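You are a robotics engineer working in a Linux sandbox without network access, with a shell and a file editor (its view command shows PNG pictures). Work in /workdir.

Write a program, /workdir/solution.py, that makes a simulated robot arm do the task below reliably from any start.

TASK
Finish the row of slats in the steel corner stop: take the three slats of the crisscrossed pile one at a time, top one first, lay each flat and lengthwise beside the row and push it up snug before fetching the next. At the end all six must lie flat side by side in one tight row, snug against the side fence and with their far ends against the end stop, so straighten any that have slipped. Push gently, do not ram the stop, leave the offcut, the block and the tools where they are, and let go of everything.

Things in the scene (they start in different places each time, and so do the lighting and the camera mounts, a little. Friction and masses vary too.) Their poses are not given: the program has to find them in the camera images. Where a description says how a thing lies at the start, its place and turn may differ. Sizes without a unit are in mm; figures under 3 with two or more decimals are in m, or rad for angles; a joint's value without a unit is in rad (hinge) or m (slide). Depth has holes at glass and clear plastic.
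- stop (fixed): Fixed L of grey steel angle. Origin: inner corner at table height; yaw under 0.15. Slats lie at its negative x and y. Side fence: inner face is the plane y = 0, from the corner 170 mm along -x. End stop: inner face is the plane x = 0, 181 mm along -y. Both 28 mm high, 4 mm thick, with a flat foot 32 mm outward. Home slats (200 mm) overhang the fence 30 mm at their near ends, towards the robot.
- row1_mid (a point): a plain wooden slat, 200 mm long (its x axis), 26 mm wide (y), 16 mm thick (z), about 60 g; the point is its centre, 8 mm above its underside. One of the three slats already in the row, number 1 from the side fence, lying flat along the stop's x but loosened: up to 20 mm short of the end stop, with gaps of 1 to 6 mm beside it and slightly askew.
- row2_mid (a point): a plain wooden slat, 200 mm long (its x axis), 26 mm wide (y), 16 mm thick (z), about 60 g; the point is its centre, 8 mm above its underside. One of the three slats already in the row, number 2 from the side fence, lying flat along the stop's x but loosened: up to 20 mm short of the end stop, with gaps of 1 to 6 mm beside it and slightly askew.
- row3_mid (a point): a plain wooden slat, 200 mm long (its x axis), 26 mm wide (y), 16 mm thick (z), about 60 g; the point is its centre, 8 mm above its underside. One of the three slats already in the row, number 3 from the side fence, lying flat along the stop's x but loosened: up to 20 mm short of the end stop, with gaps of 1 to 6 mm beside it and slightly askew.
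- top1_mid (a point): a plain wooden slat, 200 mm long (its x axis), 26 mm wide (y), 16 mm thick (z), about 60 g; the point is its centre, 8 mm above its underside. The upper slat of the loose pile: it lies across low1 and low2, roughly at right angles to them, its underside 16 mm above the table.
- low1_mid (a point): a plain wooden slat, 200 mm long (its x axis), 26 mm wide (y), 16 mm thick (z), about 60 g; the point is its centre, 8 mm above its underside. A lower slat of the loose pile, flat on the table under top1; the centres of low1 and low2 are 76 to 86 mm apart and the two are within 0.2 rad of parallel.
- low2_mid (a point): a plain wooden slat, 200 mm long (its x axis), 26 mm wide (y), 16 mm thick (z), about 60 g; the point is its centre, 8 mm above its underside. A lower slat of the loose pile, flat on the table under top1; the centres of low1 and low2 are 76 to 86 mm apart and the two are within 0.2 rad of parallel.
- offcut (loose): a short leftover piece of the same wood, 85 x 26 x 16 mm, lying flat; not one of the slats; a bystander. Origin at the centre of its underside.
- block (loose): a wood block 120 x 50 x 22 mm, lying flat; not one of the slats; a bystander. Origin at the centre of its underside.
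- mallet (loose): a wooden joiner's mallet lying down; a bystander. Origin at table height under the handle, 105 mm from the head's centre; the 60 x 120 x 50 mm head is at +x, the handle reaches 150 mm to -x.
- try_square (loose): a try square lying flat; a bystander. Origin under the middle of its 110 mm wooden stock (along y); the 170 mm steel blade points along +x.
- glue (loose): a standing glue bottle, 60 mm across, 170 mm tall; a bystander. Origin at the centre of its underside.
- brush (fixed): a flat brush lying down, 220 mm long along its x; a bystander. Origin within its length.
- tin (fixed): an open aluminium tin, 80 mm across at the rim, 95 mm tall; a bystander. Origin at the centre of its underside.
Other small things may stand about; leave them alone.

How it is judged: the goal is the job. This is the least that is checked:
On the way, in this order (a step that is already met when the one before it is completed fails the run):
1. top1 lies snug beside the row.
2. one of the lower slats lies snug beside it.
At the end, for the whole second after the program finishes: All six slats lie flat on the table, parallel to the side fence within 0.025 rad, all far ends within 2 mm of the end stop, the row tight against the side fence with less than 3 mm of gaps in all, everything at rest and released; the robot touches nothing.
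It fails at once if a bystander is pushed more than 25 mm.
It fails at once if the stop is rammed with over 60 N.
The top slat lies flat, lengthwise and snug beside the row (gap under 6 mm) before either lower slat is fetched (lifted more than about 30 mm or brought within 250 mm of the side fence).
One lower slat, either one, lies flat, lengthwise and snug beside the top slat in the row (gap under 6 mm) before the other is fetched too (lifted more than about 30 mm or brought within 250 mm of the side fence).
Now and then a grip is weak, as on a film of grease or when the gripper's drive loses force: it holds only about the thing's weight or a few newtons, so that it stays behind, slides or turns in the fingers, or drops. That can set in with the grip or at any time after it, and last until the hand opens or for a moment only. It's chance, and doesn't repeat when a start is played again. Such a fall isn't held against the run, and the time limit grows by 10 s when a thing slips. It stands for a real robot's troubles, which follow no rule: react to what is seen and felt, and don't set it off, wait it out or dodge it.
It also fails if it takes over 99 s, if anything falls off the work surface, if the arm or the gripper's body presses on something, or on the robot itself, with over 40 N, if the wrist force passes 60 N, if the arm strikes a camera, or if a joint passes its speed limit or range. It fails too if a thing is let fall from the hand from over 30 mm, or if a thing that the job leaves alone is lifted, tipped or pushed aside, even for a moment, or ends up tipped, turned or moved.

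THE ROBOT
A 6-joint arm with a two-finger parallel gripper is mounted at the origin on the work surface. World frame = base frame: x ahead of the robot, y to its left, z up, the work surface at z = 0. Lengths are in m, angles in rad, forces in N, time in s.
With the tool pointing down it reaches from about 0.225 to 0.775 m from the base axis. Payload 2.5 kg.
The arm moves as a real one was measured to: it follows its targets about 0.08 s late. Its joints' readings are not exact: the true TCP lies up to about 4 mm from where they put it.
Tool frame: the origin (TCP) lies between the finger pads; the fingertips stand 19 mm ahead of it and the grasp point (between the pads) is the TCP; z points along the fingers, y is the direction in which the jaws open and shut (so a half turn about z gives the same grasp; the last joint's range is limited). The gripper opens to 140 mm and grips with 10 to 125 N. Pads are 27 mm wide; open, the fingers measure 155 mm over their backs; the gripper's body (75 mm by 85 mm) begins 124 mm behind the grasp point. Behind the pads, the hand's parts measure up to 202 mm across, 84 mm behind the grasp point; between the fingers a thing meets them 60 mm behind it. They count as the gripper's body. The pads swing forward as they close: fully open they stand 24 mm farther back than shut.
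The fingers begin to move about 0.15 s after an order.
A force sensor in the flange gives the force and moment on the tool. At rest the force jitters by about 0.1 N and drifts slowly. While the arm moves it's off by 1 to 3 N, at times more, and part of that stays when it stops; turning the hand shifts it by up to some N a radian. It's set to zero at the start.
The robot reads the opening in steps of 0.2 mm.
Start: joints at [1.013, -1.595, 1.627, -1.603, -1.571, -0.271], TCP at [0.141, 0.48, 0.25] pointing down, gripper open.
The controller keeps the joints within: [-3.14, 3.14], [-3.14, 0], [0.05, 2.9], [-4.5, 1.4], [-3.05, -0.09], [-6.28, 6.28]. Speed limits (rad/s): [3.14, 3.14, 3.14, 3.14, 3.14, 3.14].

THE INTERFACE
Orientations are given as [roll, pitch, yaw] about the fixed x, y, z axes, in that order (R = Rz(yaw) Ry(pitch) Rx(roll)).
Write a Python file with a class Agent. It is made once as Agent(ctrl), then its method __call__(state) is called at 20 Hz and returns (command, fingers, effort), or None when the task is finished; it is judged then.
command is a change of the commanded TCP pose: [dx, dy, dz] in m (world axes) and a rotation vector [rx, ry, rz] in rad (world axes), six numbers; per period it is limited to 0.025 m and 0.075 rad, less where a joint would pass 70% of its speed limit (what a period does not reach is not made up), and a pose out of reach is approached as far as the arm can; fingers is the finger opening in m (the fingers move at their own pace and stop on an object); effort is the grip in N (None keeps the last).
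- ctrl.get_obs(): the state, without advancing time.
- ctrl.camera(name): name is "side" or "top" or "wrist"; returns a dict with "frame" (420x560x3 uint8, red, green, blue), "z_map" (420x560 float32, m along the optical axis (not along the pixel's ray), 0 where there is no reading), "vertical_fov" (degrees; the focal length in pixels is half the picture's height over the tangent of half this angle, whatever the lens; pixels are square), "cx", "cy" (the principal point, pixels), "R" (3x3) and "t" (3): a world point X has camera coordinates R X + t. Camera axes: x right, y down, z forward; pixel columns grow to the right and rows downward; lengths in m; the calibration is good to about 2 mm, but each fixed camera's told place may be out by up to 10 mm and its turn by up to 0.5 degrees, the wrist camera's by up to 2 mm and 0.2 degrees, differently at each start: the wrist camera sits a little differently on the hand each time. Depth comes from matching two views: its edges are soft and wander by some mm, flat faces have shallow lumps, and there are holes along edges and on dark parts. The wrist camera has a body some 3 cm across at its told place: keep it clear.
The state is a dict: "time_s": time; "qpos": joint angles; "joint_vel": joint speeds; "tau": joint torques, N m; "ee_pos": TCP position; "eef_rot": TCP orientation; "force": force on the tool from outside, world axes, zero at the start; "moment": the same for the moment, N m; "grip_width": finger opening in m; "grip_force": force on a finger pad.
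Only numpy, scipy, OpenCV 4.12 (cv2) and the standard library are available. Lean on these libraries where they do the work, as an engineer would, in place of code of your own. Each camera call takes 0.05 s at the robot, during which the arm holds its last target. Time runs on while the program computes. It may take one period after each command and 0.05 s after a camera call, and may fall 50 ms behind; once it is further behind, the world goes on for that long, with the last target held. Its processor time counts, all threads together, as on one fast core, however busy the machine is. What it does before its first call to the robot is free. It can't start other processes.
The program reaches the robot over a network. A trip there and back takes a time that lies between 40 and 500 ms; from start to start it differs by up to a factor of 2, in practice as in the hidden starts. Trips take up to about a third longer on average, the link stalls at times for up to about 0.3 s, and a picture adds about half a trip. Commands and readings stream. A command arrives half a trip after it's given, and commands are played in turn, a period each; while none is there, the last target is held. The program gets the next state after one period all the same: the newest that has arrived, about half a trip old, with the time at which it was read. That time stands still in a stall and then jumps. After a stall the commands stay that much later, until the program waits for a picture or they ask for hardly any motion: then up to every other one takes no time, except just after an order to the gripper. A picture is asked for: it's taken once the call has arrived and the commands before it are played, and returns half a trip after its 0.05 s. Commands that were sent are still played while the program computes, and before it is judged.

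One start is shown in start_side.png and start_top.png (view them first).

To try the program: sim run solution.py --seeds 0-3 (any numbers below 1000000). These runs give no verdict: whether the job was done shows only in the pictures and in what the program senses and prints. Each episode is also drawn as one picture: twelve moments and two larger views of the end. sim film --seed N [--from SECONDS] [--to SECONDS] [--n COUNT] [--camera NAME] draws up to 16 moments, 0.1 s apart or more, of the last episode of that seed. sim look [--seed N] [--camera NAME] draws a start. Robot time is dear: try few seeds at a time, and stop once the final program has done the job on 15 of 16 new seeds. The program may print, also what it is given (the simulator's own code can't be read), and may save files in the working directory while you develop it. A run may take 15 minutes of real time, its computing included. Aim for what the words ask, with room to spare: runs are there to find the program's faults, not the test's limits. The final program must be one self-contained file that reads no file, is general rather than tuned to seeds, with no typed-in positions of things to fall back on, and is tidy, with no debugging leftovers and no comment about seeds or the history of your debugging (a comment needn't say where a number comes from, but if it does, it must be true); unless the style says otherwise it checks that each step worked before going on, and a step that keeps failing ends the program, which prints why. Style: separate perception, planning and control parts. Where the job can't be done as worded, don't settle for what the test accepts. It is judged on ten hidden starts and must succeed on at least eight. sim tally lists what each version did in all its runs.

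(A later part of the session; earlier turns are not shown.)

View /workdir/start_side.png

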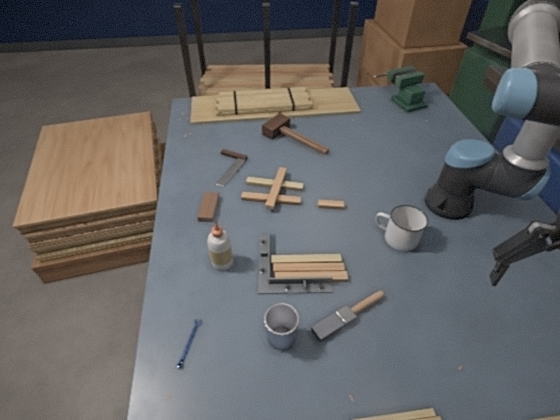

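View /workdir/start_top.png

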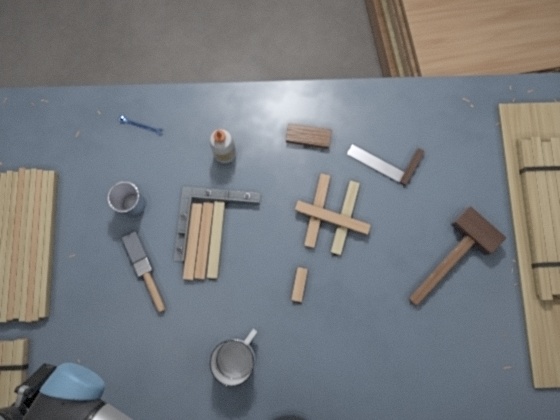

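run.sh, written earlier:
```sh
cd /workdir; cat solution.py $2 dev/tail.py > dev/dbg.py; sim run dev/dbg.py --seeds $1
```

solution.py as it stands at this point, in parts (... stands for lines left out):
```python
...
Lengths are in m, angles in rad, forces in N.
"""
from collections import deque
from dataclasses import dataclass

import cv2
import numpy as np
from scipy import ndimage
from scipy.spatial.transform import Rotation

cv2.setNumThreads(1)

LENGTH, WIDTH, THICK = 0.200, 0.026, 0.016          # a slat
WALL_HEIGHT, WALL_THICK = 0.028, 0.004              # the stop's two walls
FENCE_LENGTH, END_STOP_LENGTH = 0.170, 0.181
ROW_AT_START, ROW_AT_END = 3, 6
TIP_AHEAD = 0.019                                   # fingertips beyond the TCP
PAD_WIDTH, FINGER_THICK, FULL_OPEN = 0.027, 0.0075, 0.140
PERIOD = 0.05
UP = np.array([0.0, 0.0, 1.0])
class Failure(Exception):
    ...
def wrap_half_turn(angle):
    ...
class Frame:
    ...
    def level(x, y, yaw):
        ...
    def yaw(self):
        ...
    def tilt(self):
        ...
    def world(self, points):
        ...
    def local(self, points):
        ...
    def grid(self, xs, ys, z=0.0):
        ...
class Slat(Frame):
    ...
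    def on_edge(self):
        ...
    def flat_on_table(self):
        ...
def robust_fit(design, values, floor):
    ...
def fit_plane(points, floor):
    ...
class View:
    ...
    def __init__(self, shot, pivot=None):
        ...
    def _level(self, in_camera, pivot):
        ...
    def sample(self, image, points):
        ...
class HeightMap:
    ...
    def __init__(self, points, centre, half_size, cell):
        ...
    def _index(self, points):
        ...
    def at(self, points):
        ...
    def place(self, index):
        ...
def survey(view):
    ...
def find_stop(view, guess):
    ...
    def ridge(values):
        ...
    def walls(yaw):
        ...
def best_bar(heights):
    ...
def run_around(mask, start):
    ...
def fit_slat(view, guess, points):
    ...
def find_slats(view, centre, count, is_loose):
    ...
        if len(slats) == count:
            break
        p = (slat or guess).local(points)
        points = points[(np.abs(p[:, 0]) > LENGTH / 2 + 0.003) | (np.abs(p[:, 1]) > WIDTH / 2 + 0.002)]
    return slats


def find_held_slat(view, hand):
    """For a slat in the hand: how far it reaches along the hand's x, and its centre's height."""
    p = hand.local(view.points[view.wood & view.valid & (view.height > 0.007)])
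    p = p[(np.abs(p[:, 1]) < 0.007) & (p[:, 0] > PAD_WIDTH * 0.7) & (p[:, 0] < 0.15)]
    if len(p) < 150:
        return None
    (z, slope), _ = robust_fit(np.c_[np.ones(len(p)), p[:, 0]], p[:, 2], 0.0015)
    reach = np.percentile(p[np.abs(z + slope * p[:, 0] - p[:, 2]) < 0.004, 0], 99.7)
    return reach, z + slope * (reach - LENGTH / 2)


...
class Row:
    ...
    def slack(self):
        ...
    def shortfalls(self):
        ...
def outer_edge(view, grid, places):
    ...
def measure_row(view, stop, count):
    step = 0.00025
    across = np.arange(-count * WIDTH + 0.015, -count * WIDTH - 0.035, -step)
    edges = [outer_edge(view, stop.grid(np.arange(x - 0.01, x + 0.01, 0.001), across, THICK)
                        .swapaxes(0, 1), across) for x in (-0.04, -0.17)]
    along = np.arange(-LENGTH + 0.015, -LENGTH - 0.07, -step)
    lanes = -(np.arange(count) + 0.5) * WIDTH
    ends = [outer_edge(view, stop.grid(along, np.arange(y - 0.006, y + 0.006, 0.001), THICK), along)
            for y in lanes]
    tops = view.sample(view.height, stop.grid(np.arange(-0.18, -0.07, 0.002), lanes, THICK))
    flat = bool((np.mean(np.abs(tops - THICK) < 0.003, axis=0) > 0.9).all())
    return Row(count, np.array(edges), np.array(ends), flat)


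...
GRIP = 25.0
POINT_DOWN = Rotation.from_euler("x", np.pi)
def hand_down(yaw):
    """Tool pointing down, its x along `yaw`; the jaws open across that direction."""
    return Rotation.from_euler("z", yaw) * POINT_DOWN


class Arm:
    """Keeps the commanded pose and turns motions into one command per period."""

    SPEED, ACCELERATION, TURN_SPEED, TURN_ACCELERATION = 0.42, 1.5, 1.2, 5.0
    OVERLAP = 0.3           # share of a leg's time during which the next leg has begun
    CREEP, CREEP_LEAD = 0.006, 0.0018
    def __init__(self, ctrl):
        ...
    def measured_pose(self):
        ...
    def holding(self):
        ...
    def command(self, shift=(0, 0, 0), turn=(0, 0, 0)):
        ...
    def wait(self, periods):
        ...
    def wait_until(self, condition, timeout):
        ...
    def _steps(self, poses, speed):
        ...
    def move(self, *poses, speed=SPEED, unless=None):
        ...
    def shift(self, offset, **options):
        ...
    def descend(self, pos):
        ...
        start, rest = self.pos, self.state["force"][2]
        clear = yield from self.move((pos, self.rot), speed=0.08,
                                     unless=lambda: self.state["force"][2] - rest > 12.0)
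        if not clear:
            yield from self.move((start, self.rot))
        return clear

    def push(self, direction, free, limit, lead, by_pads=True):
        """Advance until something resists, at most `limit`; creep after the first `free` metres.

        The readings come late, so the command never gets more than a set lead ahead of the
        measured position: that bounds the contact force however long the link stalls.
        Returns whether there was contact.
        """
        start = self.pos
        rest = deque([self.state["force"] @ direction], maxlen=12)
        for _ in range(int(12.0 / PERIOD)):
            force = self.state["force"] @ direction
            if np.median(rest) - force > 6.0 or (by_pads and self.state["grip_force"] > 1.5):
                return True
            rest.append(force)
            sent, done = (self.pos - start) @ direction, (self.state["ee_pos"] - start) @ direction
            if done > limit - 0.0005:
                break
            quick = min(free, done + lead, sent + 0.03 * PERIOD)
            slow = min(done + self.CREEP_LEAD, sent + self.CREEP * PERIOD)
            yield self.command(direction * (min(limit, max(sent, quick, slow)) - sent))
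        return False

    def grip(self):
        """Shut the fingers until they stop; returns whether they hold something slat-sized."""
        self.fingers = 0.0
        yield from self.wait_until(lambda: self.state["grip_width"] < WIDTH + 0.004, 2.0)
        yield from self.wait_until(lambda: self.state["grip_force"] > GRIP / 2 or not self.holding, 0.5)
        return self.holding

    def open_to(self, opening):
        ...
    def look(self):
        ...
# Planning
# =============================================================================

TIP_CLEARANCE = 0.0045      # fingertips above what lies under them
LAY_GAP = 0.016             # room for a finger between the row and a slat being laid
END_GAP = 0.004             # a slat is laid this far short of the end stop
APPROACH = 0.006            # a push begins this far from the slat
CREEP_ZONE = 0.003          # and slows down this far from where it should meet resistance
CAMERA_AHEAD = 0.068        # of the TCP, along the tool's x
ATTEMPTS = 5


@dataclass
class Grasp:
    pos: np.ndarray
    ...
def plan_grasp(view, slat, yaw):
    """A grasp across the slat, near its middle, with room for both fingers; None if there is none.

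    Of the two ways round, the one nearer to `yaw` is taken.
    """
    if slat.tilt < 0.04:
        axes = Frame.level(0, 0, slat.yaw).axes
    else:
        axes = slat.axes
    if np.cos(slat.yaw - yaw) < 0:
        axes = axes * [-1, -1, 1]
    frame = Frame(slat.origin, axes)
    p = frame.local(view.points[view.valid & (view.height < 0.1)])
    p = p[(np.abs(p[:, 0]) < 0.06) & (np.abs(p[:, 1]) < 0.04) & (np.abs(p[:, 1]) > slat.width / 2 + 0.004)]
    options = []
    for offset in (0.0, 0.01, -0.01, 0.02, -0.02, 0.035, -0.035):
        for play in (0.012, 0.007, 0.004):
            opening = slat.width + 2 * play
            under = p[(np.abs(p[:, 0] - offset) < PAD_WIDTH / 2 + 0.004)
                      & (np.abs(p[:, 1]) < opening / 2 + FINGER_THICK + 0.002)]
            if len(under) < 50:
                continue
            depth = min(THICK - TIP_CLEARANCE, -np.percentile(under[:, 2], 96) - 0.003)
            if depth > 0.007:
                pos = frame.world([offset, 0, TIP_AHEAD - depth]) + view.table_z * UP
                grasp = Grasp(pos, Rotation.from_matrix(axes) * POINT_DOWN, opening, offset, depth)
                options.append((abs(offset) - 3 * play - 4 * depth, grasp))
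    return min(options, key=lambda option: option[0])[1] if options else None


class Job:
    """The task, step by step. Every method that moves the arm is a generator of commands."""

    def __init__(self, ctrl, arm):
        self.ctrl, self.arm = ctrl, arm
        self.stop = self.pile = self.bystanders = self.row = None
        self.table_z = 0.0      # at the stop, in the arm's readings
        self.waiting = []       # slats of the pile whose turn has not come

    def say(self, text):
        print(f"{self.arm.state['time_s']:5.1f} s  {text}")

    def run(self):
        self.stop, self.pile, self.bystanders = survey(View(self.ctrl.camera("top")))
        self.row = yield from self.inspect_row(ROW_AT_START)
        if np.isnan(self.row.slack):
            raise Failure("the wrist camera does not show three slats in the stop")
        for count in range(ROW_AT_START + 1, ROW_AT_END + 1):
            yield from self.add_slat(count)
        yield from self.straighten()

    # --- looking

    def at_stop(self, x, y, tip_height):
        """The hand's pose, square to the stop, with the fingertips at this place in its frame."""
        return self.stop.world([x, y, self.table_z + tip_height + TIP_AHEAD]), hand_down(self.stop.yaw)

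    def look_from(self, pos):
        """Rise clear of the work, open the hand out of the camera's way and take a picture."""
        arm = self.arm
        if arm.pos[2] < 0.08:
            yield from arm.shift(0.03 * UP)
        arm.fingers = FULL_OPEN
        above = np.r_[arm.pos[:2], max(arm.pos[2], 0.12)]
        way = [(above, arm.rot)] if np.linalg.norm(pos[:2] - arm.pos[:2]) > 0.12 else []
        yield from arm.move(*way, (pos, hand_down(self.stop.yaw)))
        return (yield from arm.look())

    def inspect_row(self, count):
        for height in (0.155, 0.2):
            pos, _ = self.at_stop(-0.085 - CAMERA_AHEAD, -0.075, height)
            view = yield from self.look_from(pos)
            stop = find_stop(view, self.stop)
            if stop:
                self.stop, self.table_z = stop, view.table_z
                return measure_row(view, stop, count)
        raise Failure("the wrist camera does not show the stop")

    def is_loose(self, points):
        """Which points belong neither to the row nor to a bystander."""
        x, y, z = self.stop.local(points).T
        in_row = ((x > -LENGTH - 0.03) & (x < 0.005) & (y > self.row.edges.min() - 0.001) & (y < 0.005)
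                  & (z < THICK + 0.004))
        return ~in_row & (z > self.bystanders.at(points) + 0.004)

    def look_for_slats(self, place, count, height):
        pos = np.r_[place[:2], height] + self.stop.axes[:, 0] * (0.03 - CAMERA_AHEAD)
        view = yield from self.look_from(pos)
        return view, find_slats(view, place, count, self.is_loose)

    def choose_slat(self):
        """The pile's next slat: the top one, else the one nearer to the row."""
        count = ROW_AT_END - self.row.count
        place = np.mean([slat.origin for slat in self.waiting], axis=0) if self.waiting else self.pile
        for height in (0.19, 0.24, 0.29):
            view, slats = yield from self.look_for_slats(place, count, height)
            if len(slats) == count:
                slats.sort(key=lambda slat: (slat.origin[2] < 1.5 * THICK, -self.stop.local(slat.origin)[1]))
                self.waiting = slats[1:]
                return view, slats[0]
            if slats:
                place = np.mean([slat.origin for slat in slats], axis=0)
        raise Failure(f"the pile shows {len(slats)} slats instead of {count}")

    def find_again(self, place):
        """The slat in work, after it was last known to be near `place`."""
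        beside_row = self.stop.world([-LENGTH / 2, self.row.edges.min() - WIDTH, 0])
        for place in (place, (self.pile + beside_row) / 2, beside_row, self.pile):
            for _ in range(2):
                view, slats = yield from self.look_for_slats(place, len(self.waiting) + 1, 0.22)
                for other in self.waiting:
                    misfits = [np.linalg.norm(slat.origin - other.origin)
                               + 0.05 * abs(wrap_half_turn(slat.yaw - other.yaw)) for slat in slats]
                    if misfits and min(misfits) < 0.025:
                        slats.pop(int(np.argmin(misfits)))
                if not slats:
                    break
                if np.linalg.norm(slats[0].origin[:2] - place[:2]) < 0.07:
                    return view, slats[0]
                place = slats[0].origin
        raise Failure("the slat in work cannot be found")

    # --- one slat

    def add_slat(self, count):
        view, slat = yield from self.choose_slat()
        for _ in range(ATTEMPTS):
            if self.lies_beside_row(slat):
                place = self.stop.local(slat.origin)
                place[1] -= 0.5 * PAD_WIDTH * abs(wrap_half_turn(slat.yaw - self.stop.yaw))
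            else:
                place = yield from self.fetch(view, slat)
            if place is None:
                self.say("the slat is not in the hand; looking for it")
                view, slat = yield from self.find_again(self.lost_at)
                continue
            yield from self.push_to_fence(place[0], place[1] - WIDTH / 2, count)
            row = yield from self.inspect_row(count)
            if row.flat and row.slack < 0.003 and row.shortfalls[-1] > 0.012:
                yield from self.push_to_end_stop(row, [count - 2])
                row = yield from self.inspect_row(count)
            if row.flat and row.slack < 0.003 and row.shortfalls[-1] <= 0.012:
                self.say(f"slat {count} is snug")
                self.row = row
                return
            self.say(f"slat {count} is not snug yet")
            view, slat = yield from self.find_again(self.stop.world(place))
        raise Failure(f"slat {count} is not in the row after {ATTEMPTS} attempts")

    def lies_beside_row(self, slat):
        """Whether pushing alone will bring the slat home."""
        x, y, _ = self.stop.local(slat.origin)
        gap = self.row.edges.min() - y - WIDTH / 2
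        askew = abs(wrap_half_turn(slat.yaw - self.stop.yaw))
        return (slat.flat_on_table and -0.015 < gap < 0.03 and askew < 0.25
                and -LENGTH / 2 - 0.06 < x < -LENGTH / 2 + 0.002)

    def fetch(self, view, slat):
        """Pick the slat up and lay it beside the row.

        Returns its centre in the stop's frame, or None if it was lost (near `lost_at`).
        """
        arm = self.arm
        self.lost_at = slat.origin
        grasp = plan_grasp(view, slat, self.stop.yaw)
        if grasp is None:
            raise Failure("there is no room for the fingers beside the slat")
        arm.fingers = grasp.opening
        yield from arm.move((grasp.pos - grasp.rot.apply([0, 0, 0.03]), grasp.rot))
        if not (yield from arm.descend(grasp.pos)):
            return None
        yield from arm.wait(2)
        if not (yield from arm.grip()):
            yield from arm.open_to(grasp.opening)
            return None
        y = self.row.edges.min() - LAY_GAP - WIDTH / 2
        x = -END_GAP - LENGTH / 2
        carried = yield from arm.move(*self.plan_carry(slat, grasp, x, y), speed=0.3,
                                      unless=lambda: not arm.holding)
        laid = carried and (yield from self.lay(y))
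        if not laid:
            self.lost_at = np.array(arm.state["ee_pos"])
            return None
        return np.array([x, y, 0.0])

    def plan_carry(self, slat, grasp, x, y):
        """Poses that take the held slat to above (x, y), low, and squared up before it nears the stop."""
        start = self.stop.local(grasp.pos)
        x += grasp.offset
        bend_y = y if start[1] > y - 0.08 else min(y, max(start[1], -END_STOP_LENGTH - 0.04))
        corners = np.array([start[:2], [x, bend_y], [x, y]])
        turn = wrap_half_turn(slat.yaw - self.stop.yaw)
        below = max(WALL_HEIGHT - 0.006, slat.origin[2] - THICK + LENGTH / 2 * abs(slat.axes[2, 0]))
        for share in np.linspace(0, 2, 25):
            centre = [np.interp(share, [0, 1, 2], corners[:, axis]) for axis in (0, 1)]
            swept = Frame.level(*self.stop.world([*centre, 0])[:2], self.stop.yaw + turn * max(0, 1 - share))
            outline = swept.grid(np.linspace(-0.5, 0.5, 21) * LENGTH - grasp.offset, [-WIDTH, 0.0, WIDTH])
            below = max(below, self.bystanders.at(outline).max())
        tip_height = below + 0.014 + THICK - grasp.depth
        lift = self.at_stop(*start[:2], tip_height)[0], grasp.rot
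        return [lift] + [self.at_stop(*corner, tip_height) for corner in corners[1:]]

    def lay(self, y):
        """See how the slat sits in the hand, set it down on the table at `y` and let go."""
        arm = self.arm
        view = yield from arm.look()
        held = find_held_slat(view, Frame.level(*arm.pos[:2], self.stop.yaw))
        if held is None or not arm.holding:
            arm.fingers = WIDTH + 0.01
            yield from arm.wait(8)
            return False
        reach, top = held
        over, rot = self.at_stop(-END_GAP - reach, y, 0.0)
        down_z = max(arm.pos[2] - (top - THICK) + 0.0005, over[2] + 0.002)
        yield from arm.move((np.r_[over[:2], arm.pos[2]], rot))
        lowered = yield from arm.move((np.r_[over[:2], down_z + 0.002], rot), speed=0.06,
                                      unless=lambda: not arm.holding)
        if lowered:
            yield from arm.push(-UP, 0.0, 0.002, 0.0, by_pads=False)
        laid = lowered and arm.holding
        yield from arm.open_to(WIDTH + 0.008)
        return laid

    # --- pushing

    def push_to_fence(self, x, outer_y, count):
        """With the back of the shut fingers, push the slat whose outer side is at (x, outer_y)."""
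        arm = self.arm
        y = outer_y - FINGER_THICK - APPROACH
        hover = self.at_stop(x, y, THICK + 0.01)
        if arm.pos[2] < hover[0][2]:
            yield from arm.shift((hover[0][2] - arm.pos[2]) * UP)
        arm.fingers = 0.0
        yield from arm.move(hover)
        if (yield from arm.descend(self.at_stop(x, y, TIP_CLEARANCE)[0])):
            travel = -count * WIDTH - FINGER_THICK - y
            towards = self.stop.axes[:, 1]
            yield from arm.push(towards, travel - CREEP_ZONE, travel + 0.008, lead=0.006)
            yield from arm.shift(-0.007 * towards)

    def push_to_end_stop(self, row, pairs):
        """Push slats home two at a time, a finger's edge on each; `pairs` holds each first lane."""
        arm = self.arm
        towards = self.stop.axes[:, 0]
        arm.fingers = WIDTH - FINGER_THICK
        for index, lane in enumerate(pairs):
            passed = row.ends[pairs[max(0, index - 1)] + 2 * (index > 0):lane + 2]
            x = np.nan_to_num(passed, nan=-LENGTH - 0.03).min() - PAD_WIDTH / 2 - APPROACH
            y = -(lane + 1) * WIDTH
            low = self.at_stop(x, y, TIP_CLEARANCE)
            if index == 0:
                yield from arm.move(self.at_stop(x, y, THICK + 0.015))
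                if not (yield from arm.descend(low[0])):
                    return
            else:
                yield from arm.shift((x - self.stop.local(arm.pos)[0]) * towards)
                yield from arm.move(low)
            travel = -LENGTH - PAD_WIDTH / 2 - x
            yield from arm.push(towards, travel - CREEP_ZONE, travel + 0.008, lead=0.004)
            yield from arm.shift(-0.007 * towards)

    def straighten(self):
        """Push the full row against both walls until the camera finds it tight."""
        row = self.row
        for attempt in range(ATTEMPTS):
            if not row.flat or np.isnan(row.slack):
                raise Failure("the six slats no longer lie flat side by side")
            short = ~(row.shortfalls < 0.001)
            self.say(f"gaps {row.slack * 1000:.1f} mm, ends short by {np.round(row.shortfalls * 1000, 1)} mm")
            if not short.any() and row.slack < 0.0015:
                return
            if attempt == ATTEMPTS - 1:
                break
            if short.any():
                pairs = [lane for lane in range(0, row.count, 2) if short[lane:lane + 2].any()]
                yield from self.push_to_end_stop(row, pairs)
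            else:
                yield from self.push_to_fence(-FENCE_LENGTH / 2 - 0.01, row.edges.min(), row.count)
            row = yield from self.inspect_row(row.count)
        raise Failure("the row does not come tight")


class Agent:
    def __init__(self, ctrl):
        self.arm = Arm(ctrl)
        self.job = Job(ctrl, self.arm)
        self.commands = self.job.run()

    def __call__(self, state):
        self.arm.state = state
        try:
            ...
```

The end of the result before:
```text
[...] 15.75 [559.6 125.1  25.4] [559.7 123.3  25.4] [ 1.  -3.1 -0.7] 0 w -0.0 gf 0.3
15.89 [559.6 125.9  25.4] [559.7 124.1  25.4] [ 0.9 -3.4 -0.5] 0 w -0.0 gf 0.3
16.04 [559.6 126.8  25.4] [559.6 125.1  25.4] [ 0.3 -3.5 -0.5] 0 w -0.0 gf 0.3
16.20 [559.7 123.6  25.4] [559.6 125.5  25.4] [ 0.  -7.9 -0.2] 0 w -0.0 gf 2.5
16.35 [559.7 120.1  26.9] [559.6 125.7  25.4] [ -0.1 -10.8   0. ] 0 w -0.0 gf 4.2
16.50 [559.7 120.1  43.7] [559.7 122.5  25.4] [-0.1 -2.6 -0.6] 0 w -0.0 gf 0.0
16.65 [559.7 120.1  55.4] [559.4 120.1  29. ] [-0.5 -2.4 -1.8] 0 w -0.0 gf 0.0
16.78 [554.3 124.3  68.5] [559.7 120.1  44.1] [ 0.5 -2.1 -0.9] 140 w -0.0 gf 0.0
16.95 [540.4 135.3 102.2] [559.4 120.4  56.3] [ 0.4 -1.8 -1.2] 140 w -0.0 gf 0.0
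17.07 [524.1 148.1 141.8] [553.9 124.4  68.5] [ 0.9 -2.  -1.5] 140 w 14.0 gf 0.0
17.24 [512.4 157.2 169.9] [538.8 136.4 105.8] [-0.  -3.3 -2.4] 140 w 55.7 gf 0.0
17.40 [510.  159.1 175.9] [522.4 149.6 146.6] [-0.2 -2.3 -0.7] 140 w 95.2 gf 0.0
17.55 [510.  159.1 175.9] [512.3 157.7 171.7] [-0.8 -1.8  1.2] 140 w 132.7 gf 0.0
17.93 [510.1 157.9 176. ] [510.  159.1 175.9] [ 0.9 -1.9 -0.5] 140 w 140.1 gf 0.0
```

```bash
cd /workdir; python3 - <<'E'
s=open('solution.py').read()
def rep(a,b):
    global s
    assert s.count(a)==1,a
    s=s.replace(a,b)
rep("""            yield from self.add_slat(count)
        yield from self.straighten()
""","""            yield from self.add_slat(count)
            yield from self.straighten()
""")
rep("""            if row.flat and row.slack < 0.003 and row.shortfalls[-1] > 0.012:
                yield from self.push_to_end_stop(row, [count - 2])
                row = yield from self.inspect_row(count)
            if row.flat and row.slack < 0.003 and row.shortfalls[-1] <= 0.012:
                self.say(f"slat {count} is snug")
""","""            if row.flat and row.slack < 0.003:
""")
rep("-LENGTH / 2 - 0.06 < x","-LENGTH / 2 - 0.035 < x")
rep("(-0.04, -0.17)","(-0.05, -0.18)")
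rep("speed=0.3,","speed=0.22,")
a=s.index("    def straighten"); b=s.index("class Agent")
s=s[:a]+'''    def straighten(self):
        """Push the row against both walls until the camera finds it tight."""
        for attempt in range(ATTEMPTS + 1):
            row = self.row
            if not row.flat or np.isnan(row.slack):
                raise Failure("the slats of the row no longer lie flat side by side")
            short = np.flatnonzero(~(row.shortfalls < 0.001))
            self.say(f"{row.count} slats: gaps {row.slack * 1000:.1f} mm, "
                     f"ends short by {np.round(row.shortfalls * 1000, 1)} mm")
            if len(short) == 0 and row.slack < 0.0015:
                return
            if attempt == ATTEMPTS:
                raise Failure("the row does not come tight")
            if len(short) and row.slack < 0.006:
                pairs = []
                for lane in short:
                    if not pairs or lane > pairs[-1] + 1:
                        pairs.append(min(lane, row.count - 2))
                yield from self.push_to_end_stop(row, pairs)
            else:
                yield from self.push_to_fence(-LENGTH / 2, row.edges.min(), row.count)
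            self.row = yield from self.inspect_row(row.count)


'''+s[b:]
rep("""            passed = row.ends[pairs[max(0, index - 1)] + 2 * (index > 0):lane + 2]
""","""            passed = row.ends[pairs[index - 1] + 2 if index else lane:lane + 2]
""")
open('solution.py','w').write(s)
E
sh dev/run.sh 4-8
```

```text
seed 4: ran (57.89 s, 0.16 s of it while the program computed)
  peaks (forces smoothed over 0.04 s; joint_speed as a share of its limit): {'wrist_N': 22.36, 'joint_speed': 0.38}
  printed:
     16.4 s  4 slats: gaps -0.2 mm, ends short by [ 9.   4.3 11.8  3.3] mm
     23.6 s  4 slats: gaps -0.5 mm, ends short by [0.5 0.3 0.3 0. ] mm
     35.4 s  5 slats: gaps -0.5 mm, ends short by [0.  0.  0.3 0.  4.3] mm
     39.8 s  5 slats: gaps -0.7 mm, ends short by [0. 0. 0. 0. 0.] mm
     52.2 s  6 slats: gaps -0.7 mm, ends short by [0.5 0.  0.5 0.3 0.3 3.5] mm
     56.3 s  6 slats: gaps -0.7 mm, ends short by [0.3 0.3 0.3 0.  0.3 0.5] mm
     56.3 s  done
    /workdir/dev/logs/15562196.pkl
seed 5: ran (60.49 s, 0.17 s of it while the program computed)
  peaks (forces smoothed over 0.04 s; joint_speed as a share of its limit): {'wrist_N': 18.66, 'joint_speed': 0.46}
  printed:
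     17.8 s  4 slats: gaps -0.7 mm, ends short by [18.  18.  11.   2.8] mm
     24.9 s  4 slats: gaps -0.5 mm, ends short by [0.  0.3 0.3 0.3] mm
     38.0 s  5 slats: gaps -0.5 mm, ends short by [ 0.  -0.3  0.   0.   3.5] mm
     41.9 s  5 slats: gaps -0.7 mm, ends short by [0.  0.  0.3 0.  0.3] mm
     55.2 s  6 slats: gaps -1.0 mm, ends short by [0.  0.  0.  0.  0.3 3.3] mm
     59.1 s  6 slats: gaps -0.7 mm, ends short by [0.  0.  0.3 0.3 0.5 0.5] mm
     59.1 s  done
    /workdir/dev/logs/15565020.pkl
seed 6: ran (62.23 s, 0.22 s of it while the program computed)
  peaks (forces smoothed over 0.04 s; joint_speed as a share of its limit): {'wrist_N': 22.31, 'joint_speed': 0.38}
  printed:
     17.9 s  4 slats: gaps 0.0 mm, ends short by [ 2.   7.3 19.8  3. ] mm
     26.0 s  4 slats: gaps 0.0 mm, ends short by [0.3 0.  0.  0. ] mm
     38.8 s  5 slats: gaps 0.0 mm, ends short by [0.3 0.3 0.3 0.8 3.3] mm
     43.0 s  5 slats: gaps 0.0 mm, ends short by [0.3 0.  0.  0.8 0.5] mm
     56.7 s  6 slats: gaps 0.0 mm, ends short by [0.3 0.3 0.  0.3 1.  4. ] mm
     60.9 s  6 slats: gaps 0.0 mm, ends short by [0.3 0.3 0.  0.  0.  0. ] mm
     60.9 s  done
    /workdir/dev/logs/15564604.pkl
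seed 7: ran (61.92 s, 0.11 s of it while the program computed)
  peaks (forces smoothed over 0.04 s; joint_speed as a share of its limit): {'wrist_N': 19.9, 'joint_speed': 0.37}
  printed:
     17.1 s  4 slats: gaps 0.0 mm, ends short by [15.   6.3 16.   3.5] mm
     25.2 s  4 slats: gaps 0.0 mm, ends short by [0.5 0.5 0.5 0.3] mm
     38.1 s  5 slats: gaps 0.0 mm, ends short by [0.5 0.5 0.5 0.5 3.8] mm
     42.4 s  5 slats: gaps 0.0 mm, ends short by [0.8 0.5 0.5 0.5 0.8] mm
     56.2 s  6 slats: gaps 0.0 mm, ends short by [0.8 0.5 0.5 0.5 0.8 3.8] mm
     60.5 s  6 slats: gaps 0.5 mm, ends short by [0.3 0.3 0.3 0.5 0.8 0.8] mm
     60.5 s  done
    /workdir/dev/logs/15565847.pkl
seed 8: ran (65.32 s, 0.07 s of it while the program computed)
  peaks (forces smoothed over 0.04 s; joint_speed as a share of its limit): {'wrist_N': 22.78, 'joint_speed': 0.49}
  printed:
     18.3 s  4 slats: gaps -0.2 mm, ends short by [ 5.3 18.8 16.8  3.3] mm
     27.5 s  4 slats: gaps 0.0 mm, ends short by [0.5 0.  0.3 0.3] mm
     40.6 s  5 slats: gaps 0.3 mm, ends short by [0.5 0.3 0.  0.3 3.8] mm
     45.2 s  5 slats: gaps 0.0 mm, ends short by [0.5 0.3 0.3 0.3 0.3] mm
     59.3 s  6 slats: gaps 0.5 mm, ends short by [0.8 0.5 0.3 0.3 0.3 3.5] mm
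     63.9 s  6 slats: gaps 0.5 mm, ends short by [0.8 0.5 0.3 0.3 0.5 0. ] mm
     63.9 s  done
    /workdir/dev/logs/15655554.pkl
seed 4 drawn, picture: /workdir/pics/film_9_4.png
seed 5 drawn, picture: /workdir/pics/film_9_5.png
seed 6 drawn, picture: /workdir/pics/film_9_6.png
seed 7 drawn, picture: /workdir/pics/film_9_7.png
seed 8 drawn, picture: /workdir/pics/film_9_8.png
5 run
```

```bash
cd /workdir; python3 - <<'E'
s=open('solution.py').read()
def rep(a,b):
    global s
    assert s.count(a)==1,a
    s=s.replace(a,b)
rep("short = np.flatnonzero(~(row.shortfalls < 0.001))","short = np.flatnonzero(~(row.shortfalls < (0.0014 if attempt else 0.0011)))")
open('solution.py','w').write(s)
E
cat > dev/g.py <<'E'
import pickle,sys,numpy as np
for fn in sys.argv[1:]:
    pics,log=pickle.load(open(fn,'rb')); runs=[];cur=[]
    for st,p,f in log:
        if f==0 and .012<st['grip_width']<.027: cur.append((st['time_s'],st['grip_force'],st['grip_width']*1e3))
        else:
            if len(cur)>8: c=np.array(cur)[3:]; runs.append('%.0f-%.0fs gf %.1f..%.1f w %.1f..%.1f'%(c[0,0],c[-1,0],c[:,1].min(),c[:,1].max(),c[:,2].min(),c[:,2].max()))
            cur=[]
    print(fn[-12:],' | '.join(runs))
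E
python3 dev/g.py dev/logs/*.pkl
cat > dev/inj.py <<'E'


# ---- development: drop the slat once per slat at a random moment
_B=Agent
class Agent(_B):
    n=0; left=0; done=set()
    def __call__(s,st):
        r=super().__call__(st)
        if r is None or s.job.row is None: return r
        k=s.job.row.count
        if not hasattr(s,'rng'): s.rng=np.random.default_rng(int(abs(s.job.stop.origin[0])*1e7)); s.when={3:s.rng.integers(8,24),4:s.rng.integers(0,40),5:s.rng.integers(30,60)}; s.done=set(); print(s.when)
        if s.arm.fingers==0 and s.arm.holding and st['grip_force']>10 and k not in s.done:
            s.n+=1
            if s.n>s.when[k]: s.done.add(k); s.left=4; s.n=0; print('inject',st['time_s'])
        if s.left: s.left-=1; return r[0],.034,r[2]
        return r
_fs=find_slats
def find_slats(*a):
    r=_fs(*a); print('   slats',[(np.round(x.origin*1e3,1).tolist(),round(float(x.yaw),2),np.round(x.axes[2,:2],2).tolist(),round(float(x.width)*1e3,1)) for x in r]); return r
E
sh dev/run.sh 9-11 dev/inj.py
```

```text
15434709.pkl 8-12s gf 24.9..25.1 w 24.4..24.4 | 22-25s gf 25.3..25.5 w 24.4..24.4 | 34-38s gf 25.5..25.6 w 24.4..24.4
15562196.pkl 7-11s gf 24.6..24.8 w 24.6..24.6 | 27-30s gf 24.9..25.0 w 24.6..24.6 | 43-47s gf 25.2..25.3 w 24.6..24.6
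15564604.pkl 8-12s gf 24.8..24.8 w 24.4..24.4 | 30-34s gf 25.0..25.2 w 24.4..24.4 | 47-51s gf 25.4..25.4 w 24.4..24.4
15565020.pkl 8-12s gf 25.3..25.3 w 24.4..24.4 | 29-33s gf 25.4..25.6 w 24.4..24.4 | 46-50s gf 25.4..25.4 w 24.4..24.4
15565847.pkl 7-11s gf 24.6..24.6 w 24.6..24.6 | 29-33s gf 25.1..25.3 w 24.6..24.6 | 47-51s gf 25.4..25.5 w 24.4..24.4
15655554.pkl 8-13s gf 24.8..25.0 w 24.4..24.4 | 31-35s gf 25.2..25.5 w 24.4..24.4 | 49-54s gf 24.8..25.0 w 24.4..24.4
seed 9: ran (69.84 s, 0.2 s of it while the program computed)
  peaks (forces smoothed over 0.04 s; joint_speed as a share of its limit): {'wrist_N': 23.7, 'joint_speed': 0.41}
  printed:
    {3: np.int64(17), 4: np.int64(35), 5: np.int64(35)}
       slats [([592.7, -210.3, 32.0], -1.52, [0.0, 0.0], 24.5), ([572.8, -253.4, 15.9], -2.94, [0.0, -0.02], 25.0), ([577.0, -175.8, 16.0], 0.01, [0.0, 0.01], 25.5)]
    inject 8.3
      8.8 s  the slat is not in the hand; looking for it
       slats [([572.3, -151.7, 30.3], -2.16, [0.14, 0.1], 25.0), ([572.7, -252.9, 16.0], -2.93, [-0.0, -0.0], 26.0), ([576.7, -175.5, 16.0], 0.01, [0.0, 0.01], 25.0)]
     22.4 s  4 slats: gaps -0.5 mm, ends short by [ 6.8 18.8 19.5  3. ] mm
     30.7 s  4 slats: gaps -0.5 mm, ends short by [0.3 0.  0.3 0.3] mm
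       slats [([572.6, -253.3, 16.0], -2.94, [-0.0, -0.01], 25.0), ([576.1, -175.8, 16.1], 0.01, [0.0, 0.0], 26.0)]
    inject 35.8667
     36.6 s  the slat is not in the hand; looking for it
       slats [([539.0, 33.7, 16.1], -3.06, [-0.0, 0.0], 25.5)]
     43.3 s  5 slats: gaps -0.5 mm, ends short by [0.  0.  0.3 0.  3.8] mm
     47.3 s  5 slats: gaps -0.5 mm, ends short by [0.3 0.  0.  0.  0.3] mm
       slats [([572.5, -253.6, 16.1], -2.93, [-0.0, 0.01], 25.0)]
    inject 52.6583
     53.1 s  the slat is not in the hand; looking for it
       slats [([540.2, -2.5, 16.0], -3.07, [-0.0, -0.0], 25.0)]
     64.2 s  6 slats: gaps -0.5 mm, ends short by [0.3 0.  0.5 0.3 0.5 4. ] mm
     68.5 s  6 slats: gaps -0.2 mm, ends short by [0.3 0.  0.3 0.  0.3 0.3] mm
     68.5 s  done
    /workdir/dev/logs/15794615.pkl
seed 10: ran (70.68 s, 0.14 s of it while the program computed)
  peaks (forces smoothed over 0.04 s; joint_speed as a share of its limit): {'wrist_N': 24.81, 'joint_speed': 0.39}
  printed:
    {3: np.int64(14), 4: np.int64(3), 5: np.int64(35)}
       slats [([585.6, -172.9, 32.0], -1.26, [-0.0, 0.0], 24.5), ([586.5, -208.8, 16.1], -2.71, [0.0, -0.0], 25.0), ([575.1, -132.3, 16.1], -2.9, [-0.0, -0.01], 26.0)]
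    inject 8.1667
      8.8 s  the slat is not in the hand; looking for it
       slats [([577.9, -123.9, 32.0], -0.81, [0.0, -0.0], 24.0), ([575.0, -132.1, 16.1], -2.9, [-0.0, -0.01], 25.0), ([586.2, -208.7, 16.0], -2.72, [-0.0, -0.0], 26.0)]
     22.1 s  4 slats: gaps -0.2 mm, ends short by [11.  12.5  9.8  3.8] mm
     30.6 s  4 slats: gaps 0.0 mm, ends short by [0. 0. 0. 0.] mm
       slats [([586.6, -208.7, 16.0], -2.71, [-0.0, 0.0], 25.0), ([574.9, -132.2, 16.1], -2.9, [-0.0, 0.02], 26.0)]
    inject 34.2583
     34.9 s  the slat is not in the hand; looking for it
       slats [([575.4, -134.5, 16.1], -2.92, [-0.0, -0.01], 25.0), ([586.5, -208.7, 16.0], -2.71, [-0.0, -0.01], 26.0)]
     47.0 s  5 slats: gaps 0.0 mm, ends short by [0.3 0.  0.  0.3 4. ] mm
     51.8 s  5 slats: gaps 0.0 mm, ends short by [0.5 0.3 0.3 0.3 0.3] mm
       slats [([586.8, -208.6, 16.1], -2.71, [0.0, 0.0], 25.0)]
    inject 57.2333
     58.3 s  the slat is not in the hand; looking for it
       slats [([577.8, 41.9, 16.1], -0.09, [-0.0, -0.01], 25.0)]
     64.5 s  6 slats: gaps 0.0 mm, ends short by [0.3 0.3 0.3 0.3 0.3 5.8] mm
     69.3 s  6 slats: gaps 0.0 mm, ends short by [0.5 0.3 0.3 0.3 0.  0.5] mm
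     69.3 s  done
    /workdir/dev/logs/15792463.pkl
seed 11: ran (72.68 s, 0.15 s of it while the program computed)
  peaks (forces smoothed over 0.04 s; joint_speed as a share of its limit): {'wrist_N': 18.5, 'joint_speed': 0.4}
  printed:
    {3: np.int64(8), 4: np.int64(31), 5: np.int64(54)}
       slats [([508.4, -155.5, 31.9], -1.18, [-0.0, 0.0], 24.5), ([533.4, -195.8, 16.0], -2.97, [0.0, 0.0], 25.0), ([506.4, -116.7, 16.1], -2.96, [-0.0, -0.0], 26.0)]
    inject 7.6167
      8.1 s  the slat is not in the hand; looking for it
       slats [([500.2, -139.2, 31.9], -1.06, [-0.0, -0.01], 24.5), ([506.6, -116.4, 16.1], -2.96, [-0.0, 0.01], 25.5), ([533.2, -195.6, 16.0], -2.97, [0.0, 0.0], 25.5)]
     22.7 s  4 slats: gaps -0.5 mm, ends short by [17.3  2.5  7.5  2.5] mm
     30.9 s  4 slats: gaps -0.7 mm, ends short by [0.3 0.  0.3 0.8] mm
       slats [([533.3, -195.9, 16.0], -2.97, [0.0, 0.01], 25.0), ([507.2, -116.9, 16.1], -2.96, [0.0, -0.01], 26.0)]
    inject 36.125
     36.8 s  the slat is not in the hand; looking for it
       slats [([466.4, 99.4, 16.1], -0.12, [0.0, 0.01], 25.5)]
     48.3 s  5 slats: gaps -0.2 mm, ends short by [0.3 0.  0.3 0.  2.3] mm
     52.7 s  5 slats: gaps -0.2 mm, ends short by [0.3 0.  0.  0.  0. ] mm
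       slats [([533.5, -195.8, 16.0], -2.97, [0.0, -0.0], 25.0)]
    inject 59.4
     60.1 s  the slat is not in the hand; looking for it
       slats [([470.0, 126.9, 15.9], -0.11, [0.0, -0.0], 25.5)]
     66.8 s  6 slats: gaps -0.5 mm, ends short by [0.3 0.  0.  0.3 0.8 4. ] mm
     71.3 s  6 slats: gaps -0.5 mm, ends short by [0.3 0.3 0.  0.  0.5 0.3] mm
     71.3 s  done
    /workdir/dev/logs/15796348.pkl
seed 9 drawn, picture: /workdir/pics/film_12_9.png
seed 10 drawn, picture: /workdir/pics/film_12_10.png
seed 11 drawn, picture: /workdir/pics/film_12_11.png
3 run
```

```bash
cd /workdir; python3 - <<'E'
s=open('solution.py').read()
def rep(a,b):
    global s
    assert s.count(a)==1,a
    s=s.replace(a,b)
a=s.index("    def lay(self"); b=s.index("    # --- pushing")
s=s[:a]+'''    def lay(self, y):
        """See how the slat sits in the hand, set it down at `y` and let go; False if it was lost."""
        arm = self.arm
        view = yield from arm.look()
        held = find_held_slat(view, Frame.level(*arm.pos[:2], self.stop.yaw))
        if held is None or not arm.holding:
            return False
        reach, top = held
        # Should the slat drop now, the fingers shut above it: below that height the hand only creeps.
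        low, rot = self.at_stop(-END_GAP - reach, y, THICK + 0.004)
        rest = min(top - THICK - (arm.pos[2] - low[2]), THICK + 0.001)
        yield from arm.move((np.r_[low[:2], arm.pos[2]], rot))
        yield from arm.move((low, rot), speed=0.08)
        yield from arm.set_down(rest)
        laid = arm.holding
        yield from arm.open_to(WIDTH + 0.008)
        return laid

'''+s[b:]
a=s.index("    def push(self"); b=s.index("    def grip(self")
s=s[:a]+'''    def _feel(self, direction, limit, free, lead, creep_lead, stop):
        """Advance until the wrist meets resistance or `stop()`, at most `limit`; creep beyond `free`.

        The readings come late, so the command never gets more than a set lead ahead of the
        measured position: that bounds the contact force however long the link stalls.
        """
        start = self.pos
        recent = deque([self.state["force"] @ direction], maxlen=20)
        for _ in range(int(10.0 / PERIOD)):
            force = self.state["force"] @ direction
            sent, done = (self.pos - start) @ direction, (self.state["ee_pos"] - start) @ direction
            if np.median(recent) - force > 6.0 or stop() or done > limit - 0.0005:
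                return
            recent.append(force)
            quick = min(free, done + lead, sent + self.PUSH_SPEED * PERIOD)
            slow = min(done + creep_lead, sent + self.CREEP_SPEED * PERIOD)
            yield self.command(direction * (min(limit, max(sent, quick, slow)) - sent))

    def push(self, direction, travel, lead):
        """Push with the fingers until they meet resistance, expected after `travel`, and back off."""
        yield from self._feel(direction, travel + 0.008, travel - 0.003, lead, creep_lead=0.0018,
                              stop=lambda: self.state["grip_force"] > 1.5)
        yield from self.shift(-0.007 * direction)

    def set_down(self, distance):
        """Creep down by `distance`, or until the held thing lands or is lost."""
        return self._feel(-UP, max(distance, 0.0), 0.0, 0.0, creep_lead=0.0015,
                          stop=lambda: not self.holding)

'''+s[b:]
rep("CREEP, CREEP_LEAD = 0.006, 0.0018","PUSH_SPEED, CREEP_SPEED = 0.03, 0.007")
rep("""            towards = self.stop.axes[:, 1]
            yield from arm.push(towards, travel - CREEP_ZONE, travel + 0.008, lead=0.006)
            yield from arm.shift(-0.007 * towards)
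""","""            yield from arm.push(self.stop.axes[:, 1], travel, lead=0.006)
""")
rep("""            travel = -LENGTH - PAD_WIDTH / 2 - x
            yield from arm.push(towards, travel - CREEP_ZONE, travel + 0.008, lead=0.004)
            yield from arm.shift(-0.007 * towards)
""","""            yield from arm.push(towards, -LENGTH - PAD_WIDTH / 2 - x, lead=0.004)
""")
rep("CREEP_ZONE = 0.003          # and slows down this far from where it should meet resistance\n","")
rep("""    return reach, z + slope * (reach - LENGTH / 2)
""","""    top = z + slope * (reach - LENGTH / 2)
    return (reach, top) if top > 1.5 * THICK else None
""")
rep('''"""For a slat in the hand: how far it reaches along the hand's x, and its centre's height."""''',
'''"""How far the held slat reaches along the hand's x, and the height of its upper face's centre.

    None if no slat hangs there.
    """''')
rep("""                for other in self.waiting:
                    misfits = [np.linalg.norm(slat.origin - other.origin)
                               + 0.05 * abs(wrap_half_turn(slat.yaw - other.yaw)) for slat in slats]
                    if misfits and min(misfits) < 0.025:
                        slats.pop(int(np.argmin(misfits)))
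""","""                slats = not_among(slats, self.waiting)
""")
rep("""def find_held_slat""",'''def not_among(slats, known):
    """The slats that are left when each known one has been matched to its like."""
    if not slats or not known:
        return slats
    misfit = np.array([[np.linalg.norm(slat.origin - other.origin)
                        + 0.05 * abs(wrap_half_turn(slat.yaw - other.yaw)) for other in known]
                       for slat in slats])
    all_seen = len(slats) > len(known)
    matched = [i for i, j in zip(*optimize.linear_sum_assignment(misfit))
               if all_seen or misfit[i, j] < 0.03]
    return [slat for i, slat in enumerate(slats) if i not in matched]


def find_held_slat''')
rep("from scipy import ndimage","from scipy import ndimage, optimize")
rep("""            if self.lies_beside_row(slat):
""","""            if slat.on_edge:
                raise Failure("the slat has fallen on its edge")
            if self.lies_beside_row(slat):
""")
rep("""        self.waiting = []       # slats of the pile whose turn has not come
""","""        self.waiting = []       # slats of the pile whose turn has not come
        self.lost_at = None     # where the slat in work left the hand
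""")
open('solution.py','w').write(s)
E
mkdir -p dev/tops; cat > dev/top.py <<'E'
import pickle,time
class Agent:
    def __init__(s,c): s.c=c
    def __call__(s,st):
        d=s.c.camera('top'); print(s.c.get_obs()['time_s']); pickle.dump(d,open('/workdir/dev/tops/%d.pkl'%(time.time_ns()),'wb'))
E
sim run dev/top.py --seeds 100-139 | grep -E '^ +[0-9]' | tr -d '\n'; echo
cat > dev/t3.py <<'E'
import sys,glob,pickle; sys.path.insert(0,'/workdir')
from solution import *
ims=[];acc=0
for fn in sorted(glob.glob('/workdir/dev/tops/*.pkl')):
    d=pickle.load(open(fn,'rb')); v=View(d)
    try: stop,pile,by=survey(v)
    except Failure as e: print(fn,e); cv2.imwrite('/workdir/dev/f.png',d['frame'][...,::-1]); continue
    g=stop.grid(np.arange(.25,-.5,-.002),np.arange(.3,-.7,-.002)); h=by.at(g); acc=np.maximum(acc,h)
    print(np.round(stop.origin[:2],3),round(stop.yaw,2),np.round(stop.local(pile)[:2],3))
    ims.append(cv2.resize(d['frame'][60:400,60:500,::-1],None,fx=.5,fy=.5,interpolation=cv2.INTER_AREA))
im=cv2.applyColorMap(np.clip(acc/.12*255,0,255).astype('u1'),cv2.COLORMAP_TURBO)
cv2.rectangle(im,(150,125),(228,225),(255,255,255)); cv2.rectangle(im,(150,125),(245,252),(0,0,255))
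cv2.imwrite('/workdir/dev/a.png',cv2.resize(im,None,fx=2,fy=2))
ims=ims[:36]; cv2.imwrite('/workdir/dev/b.png',np.vstack([np.hstack(ims[i:i+6]) for i in range(0,len(ims)-5,6)]))
E
python3 dev/t3.py
```

View /workdir/dev/a.png

View /workdir/dev/b.png

```text
    0.1583    0.175    0.1667    0.1417    0.1667    0.1417    0.1333    0.1417    0.1333    0.2667    0.125    0.15    0.125    0.1333    0.1583    0.175    0.125    0.1167    0.15    0.15    0.1333    0.1333    0.1417    0.125    0.1917    0.1417    0.1333    0.1583    0.1417    0.125    0.1167    0.1667    0.1333    0.1583    0.1167    0.175    0.1333    0.325    0.1583    0.1333
[0.682 0.218] -0.08 [-0.077 -0.407]
[0.664 0.227] 0.13 [-0.21  -0.353]
[0.606 0.289] -0.04 [-0.011 -0.43 ]
[0.665 0.243] 0.02 [-0.09  -0.389]
[0.66  0.231] -0.11 [-0.075 -0.377]
[0.625 0.254] 0.02 [-0.124 -0.44 ]
[0.701 0.179] -0.02 [-0.094 -0.304]
[0.632 0.277] 0.13 [-0.165 -0.377]
/workdir/dev/tops/1799215898999066449.pkl the top camera does not show the pile
[0.624 0.22 ] 0.03 [-0.106 -0.349]
[0.624 0.305] -0.02 [ 0.008 -0.458]
[0.658 0.179] 0.1 [-0.128 -0.373]
[0.642 0.21 ] -0.17 [-0.086 -0.34 ]
[0.636 0.225] 0.06 [-0.124 -0.433]
[0.587 0.236] 0.04 [-0.017 -0.394]
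[0.641 0.297] 0.05 [-0.109 -0.433]
[0.602 0.327] 0.08 [-0.015 -0.456]
[0.64  0.203] 0.01 [-0.123 -0.418]
[0.679 0.267] -0.08 [-0.079 -0.442]
[0.647 0.31 ] -0.03 [-0.021 -0.499]
[0.642 0.219] 0.07 [-0.062 -0.406]
[0.643 0.243] -0.07 [-0.138 -0.416]
[0.613 0.21 ] 0.0 [-0.052 -0.394]
[0.68  0.224] -0.1 [-0.05  -0.354]
[0.673 0.257] 0.04 [-0.069 -0.38 ]
[0.645 0.249] -0.07 [-0.1  -0.46]
[0.611 0.324] 0.13 [-0.147 -0.497]
[0.61  0.219] 0.06 [-0.103 -0.39 ]
[0.651 0.19 ] -0.06 [-0.103 -0.436]
[0.605 0.287] 0.16 [-0.057 -0.45 ]
[0.613 0.195] 0.01 [-0.061 -0.335]
[0.615 0.201] -0.11 [ 0.052 -0.408]
[0.656 0.257] 0.15 [-0.106 -0.387]
[0.66  0.281] 0.08 [-0.096 -0.454]
[0.655 0.259] 0.07 [-0.057 -0.379]
[0.633 0.252] 0.13 [-0.152 -0.457]
[0.606 0.183] 0.03 [ 0.007 -0.41 ]
[0.665 0.204] 0.16 [-0.137 -0.344]
[0.619 0.227] -0.0 [-0.02  -0.456]
[0.654 0.29 ] -0.04 [-0.078 -0.41 ]
```

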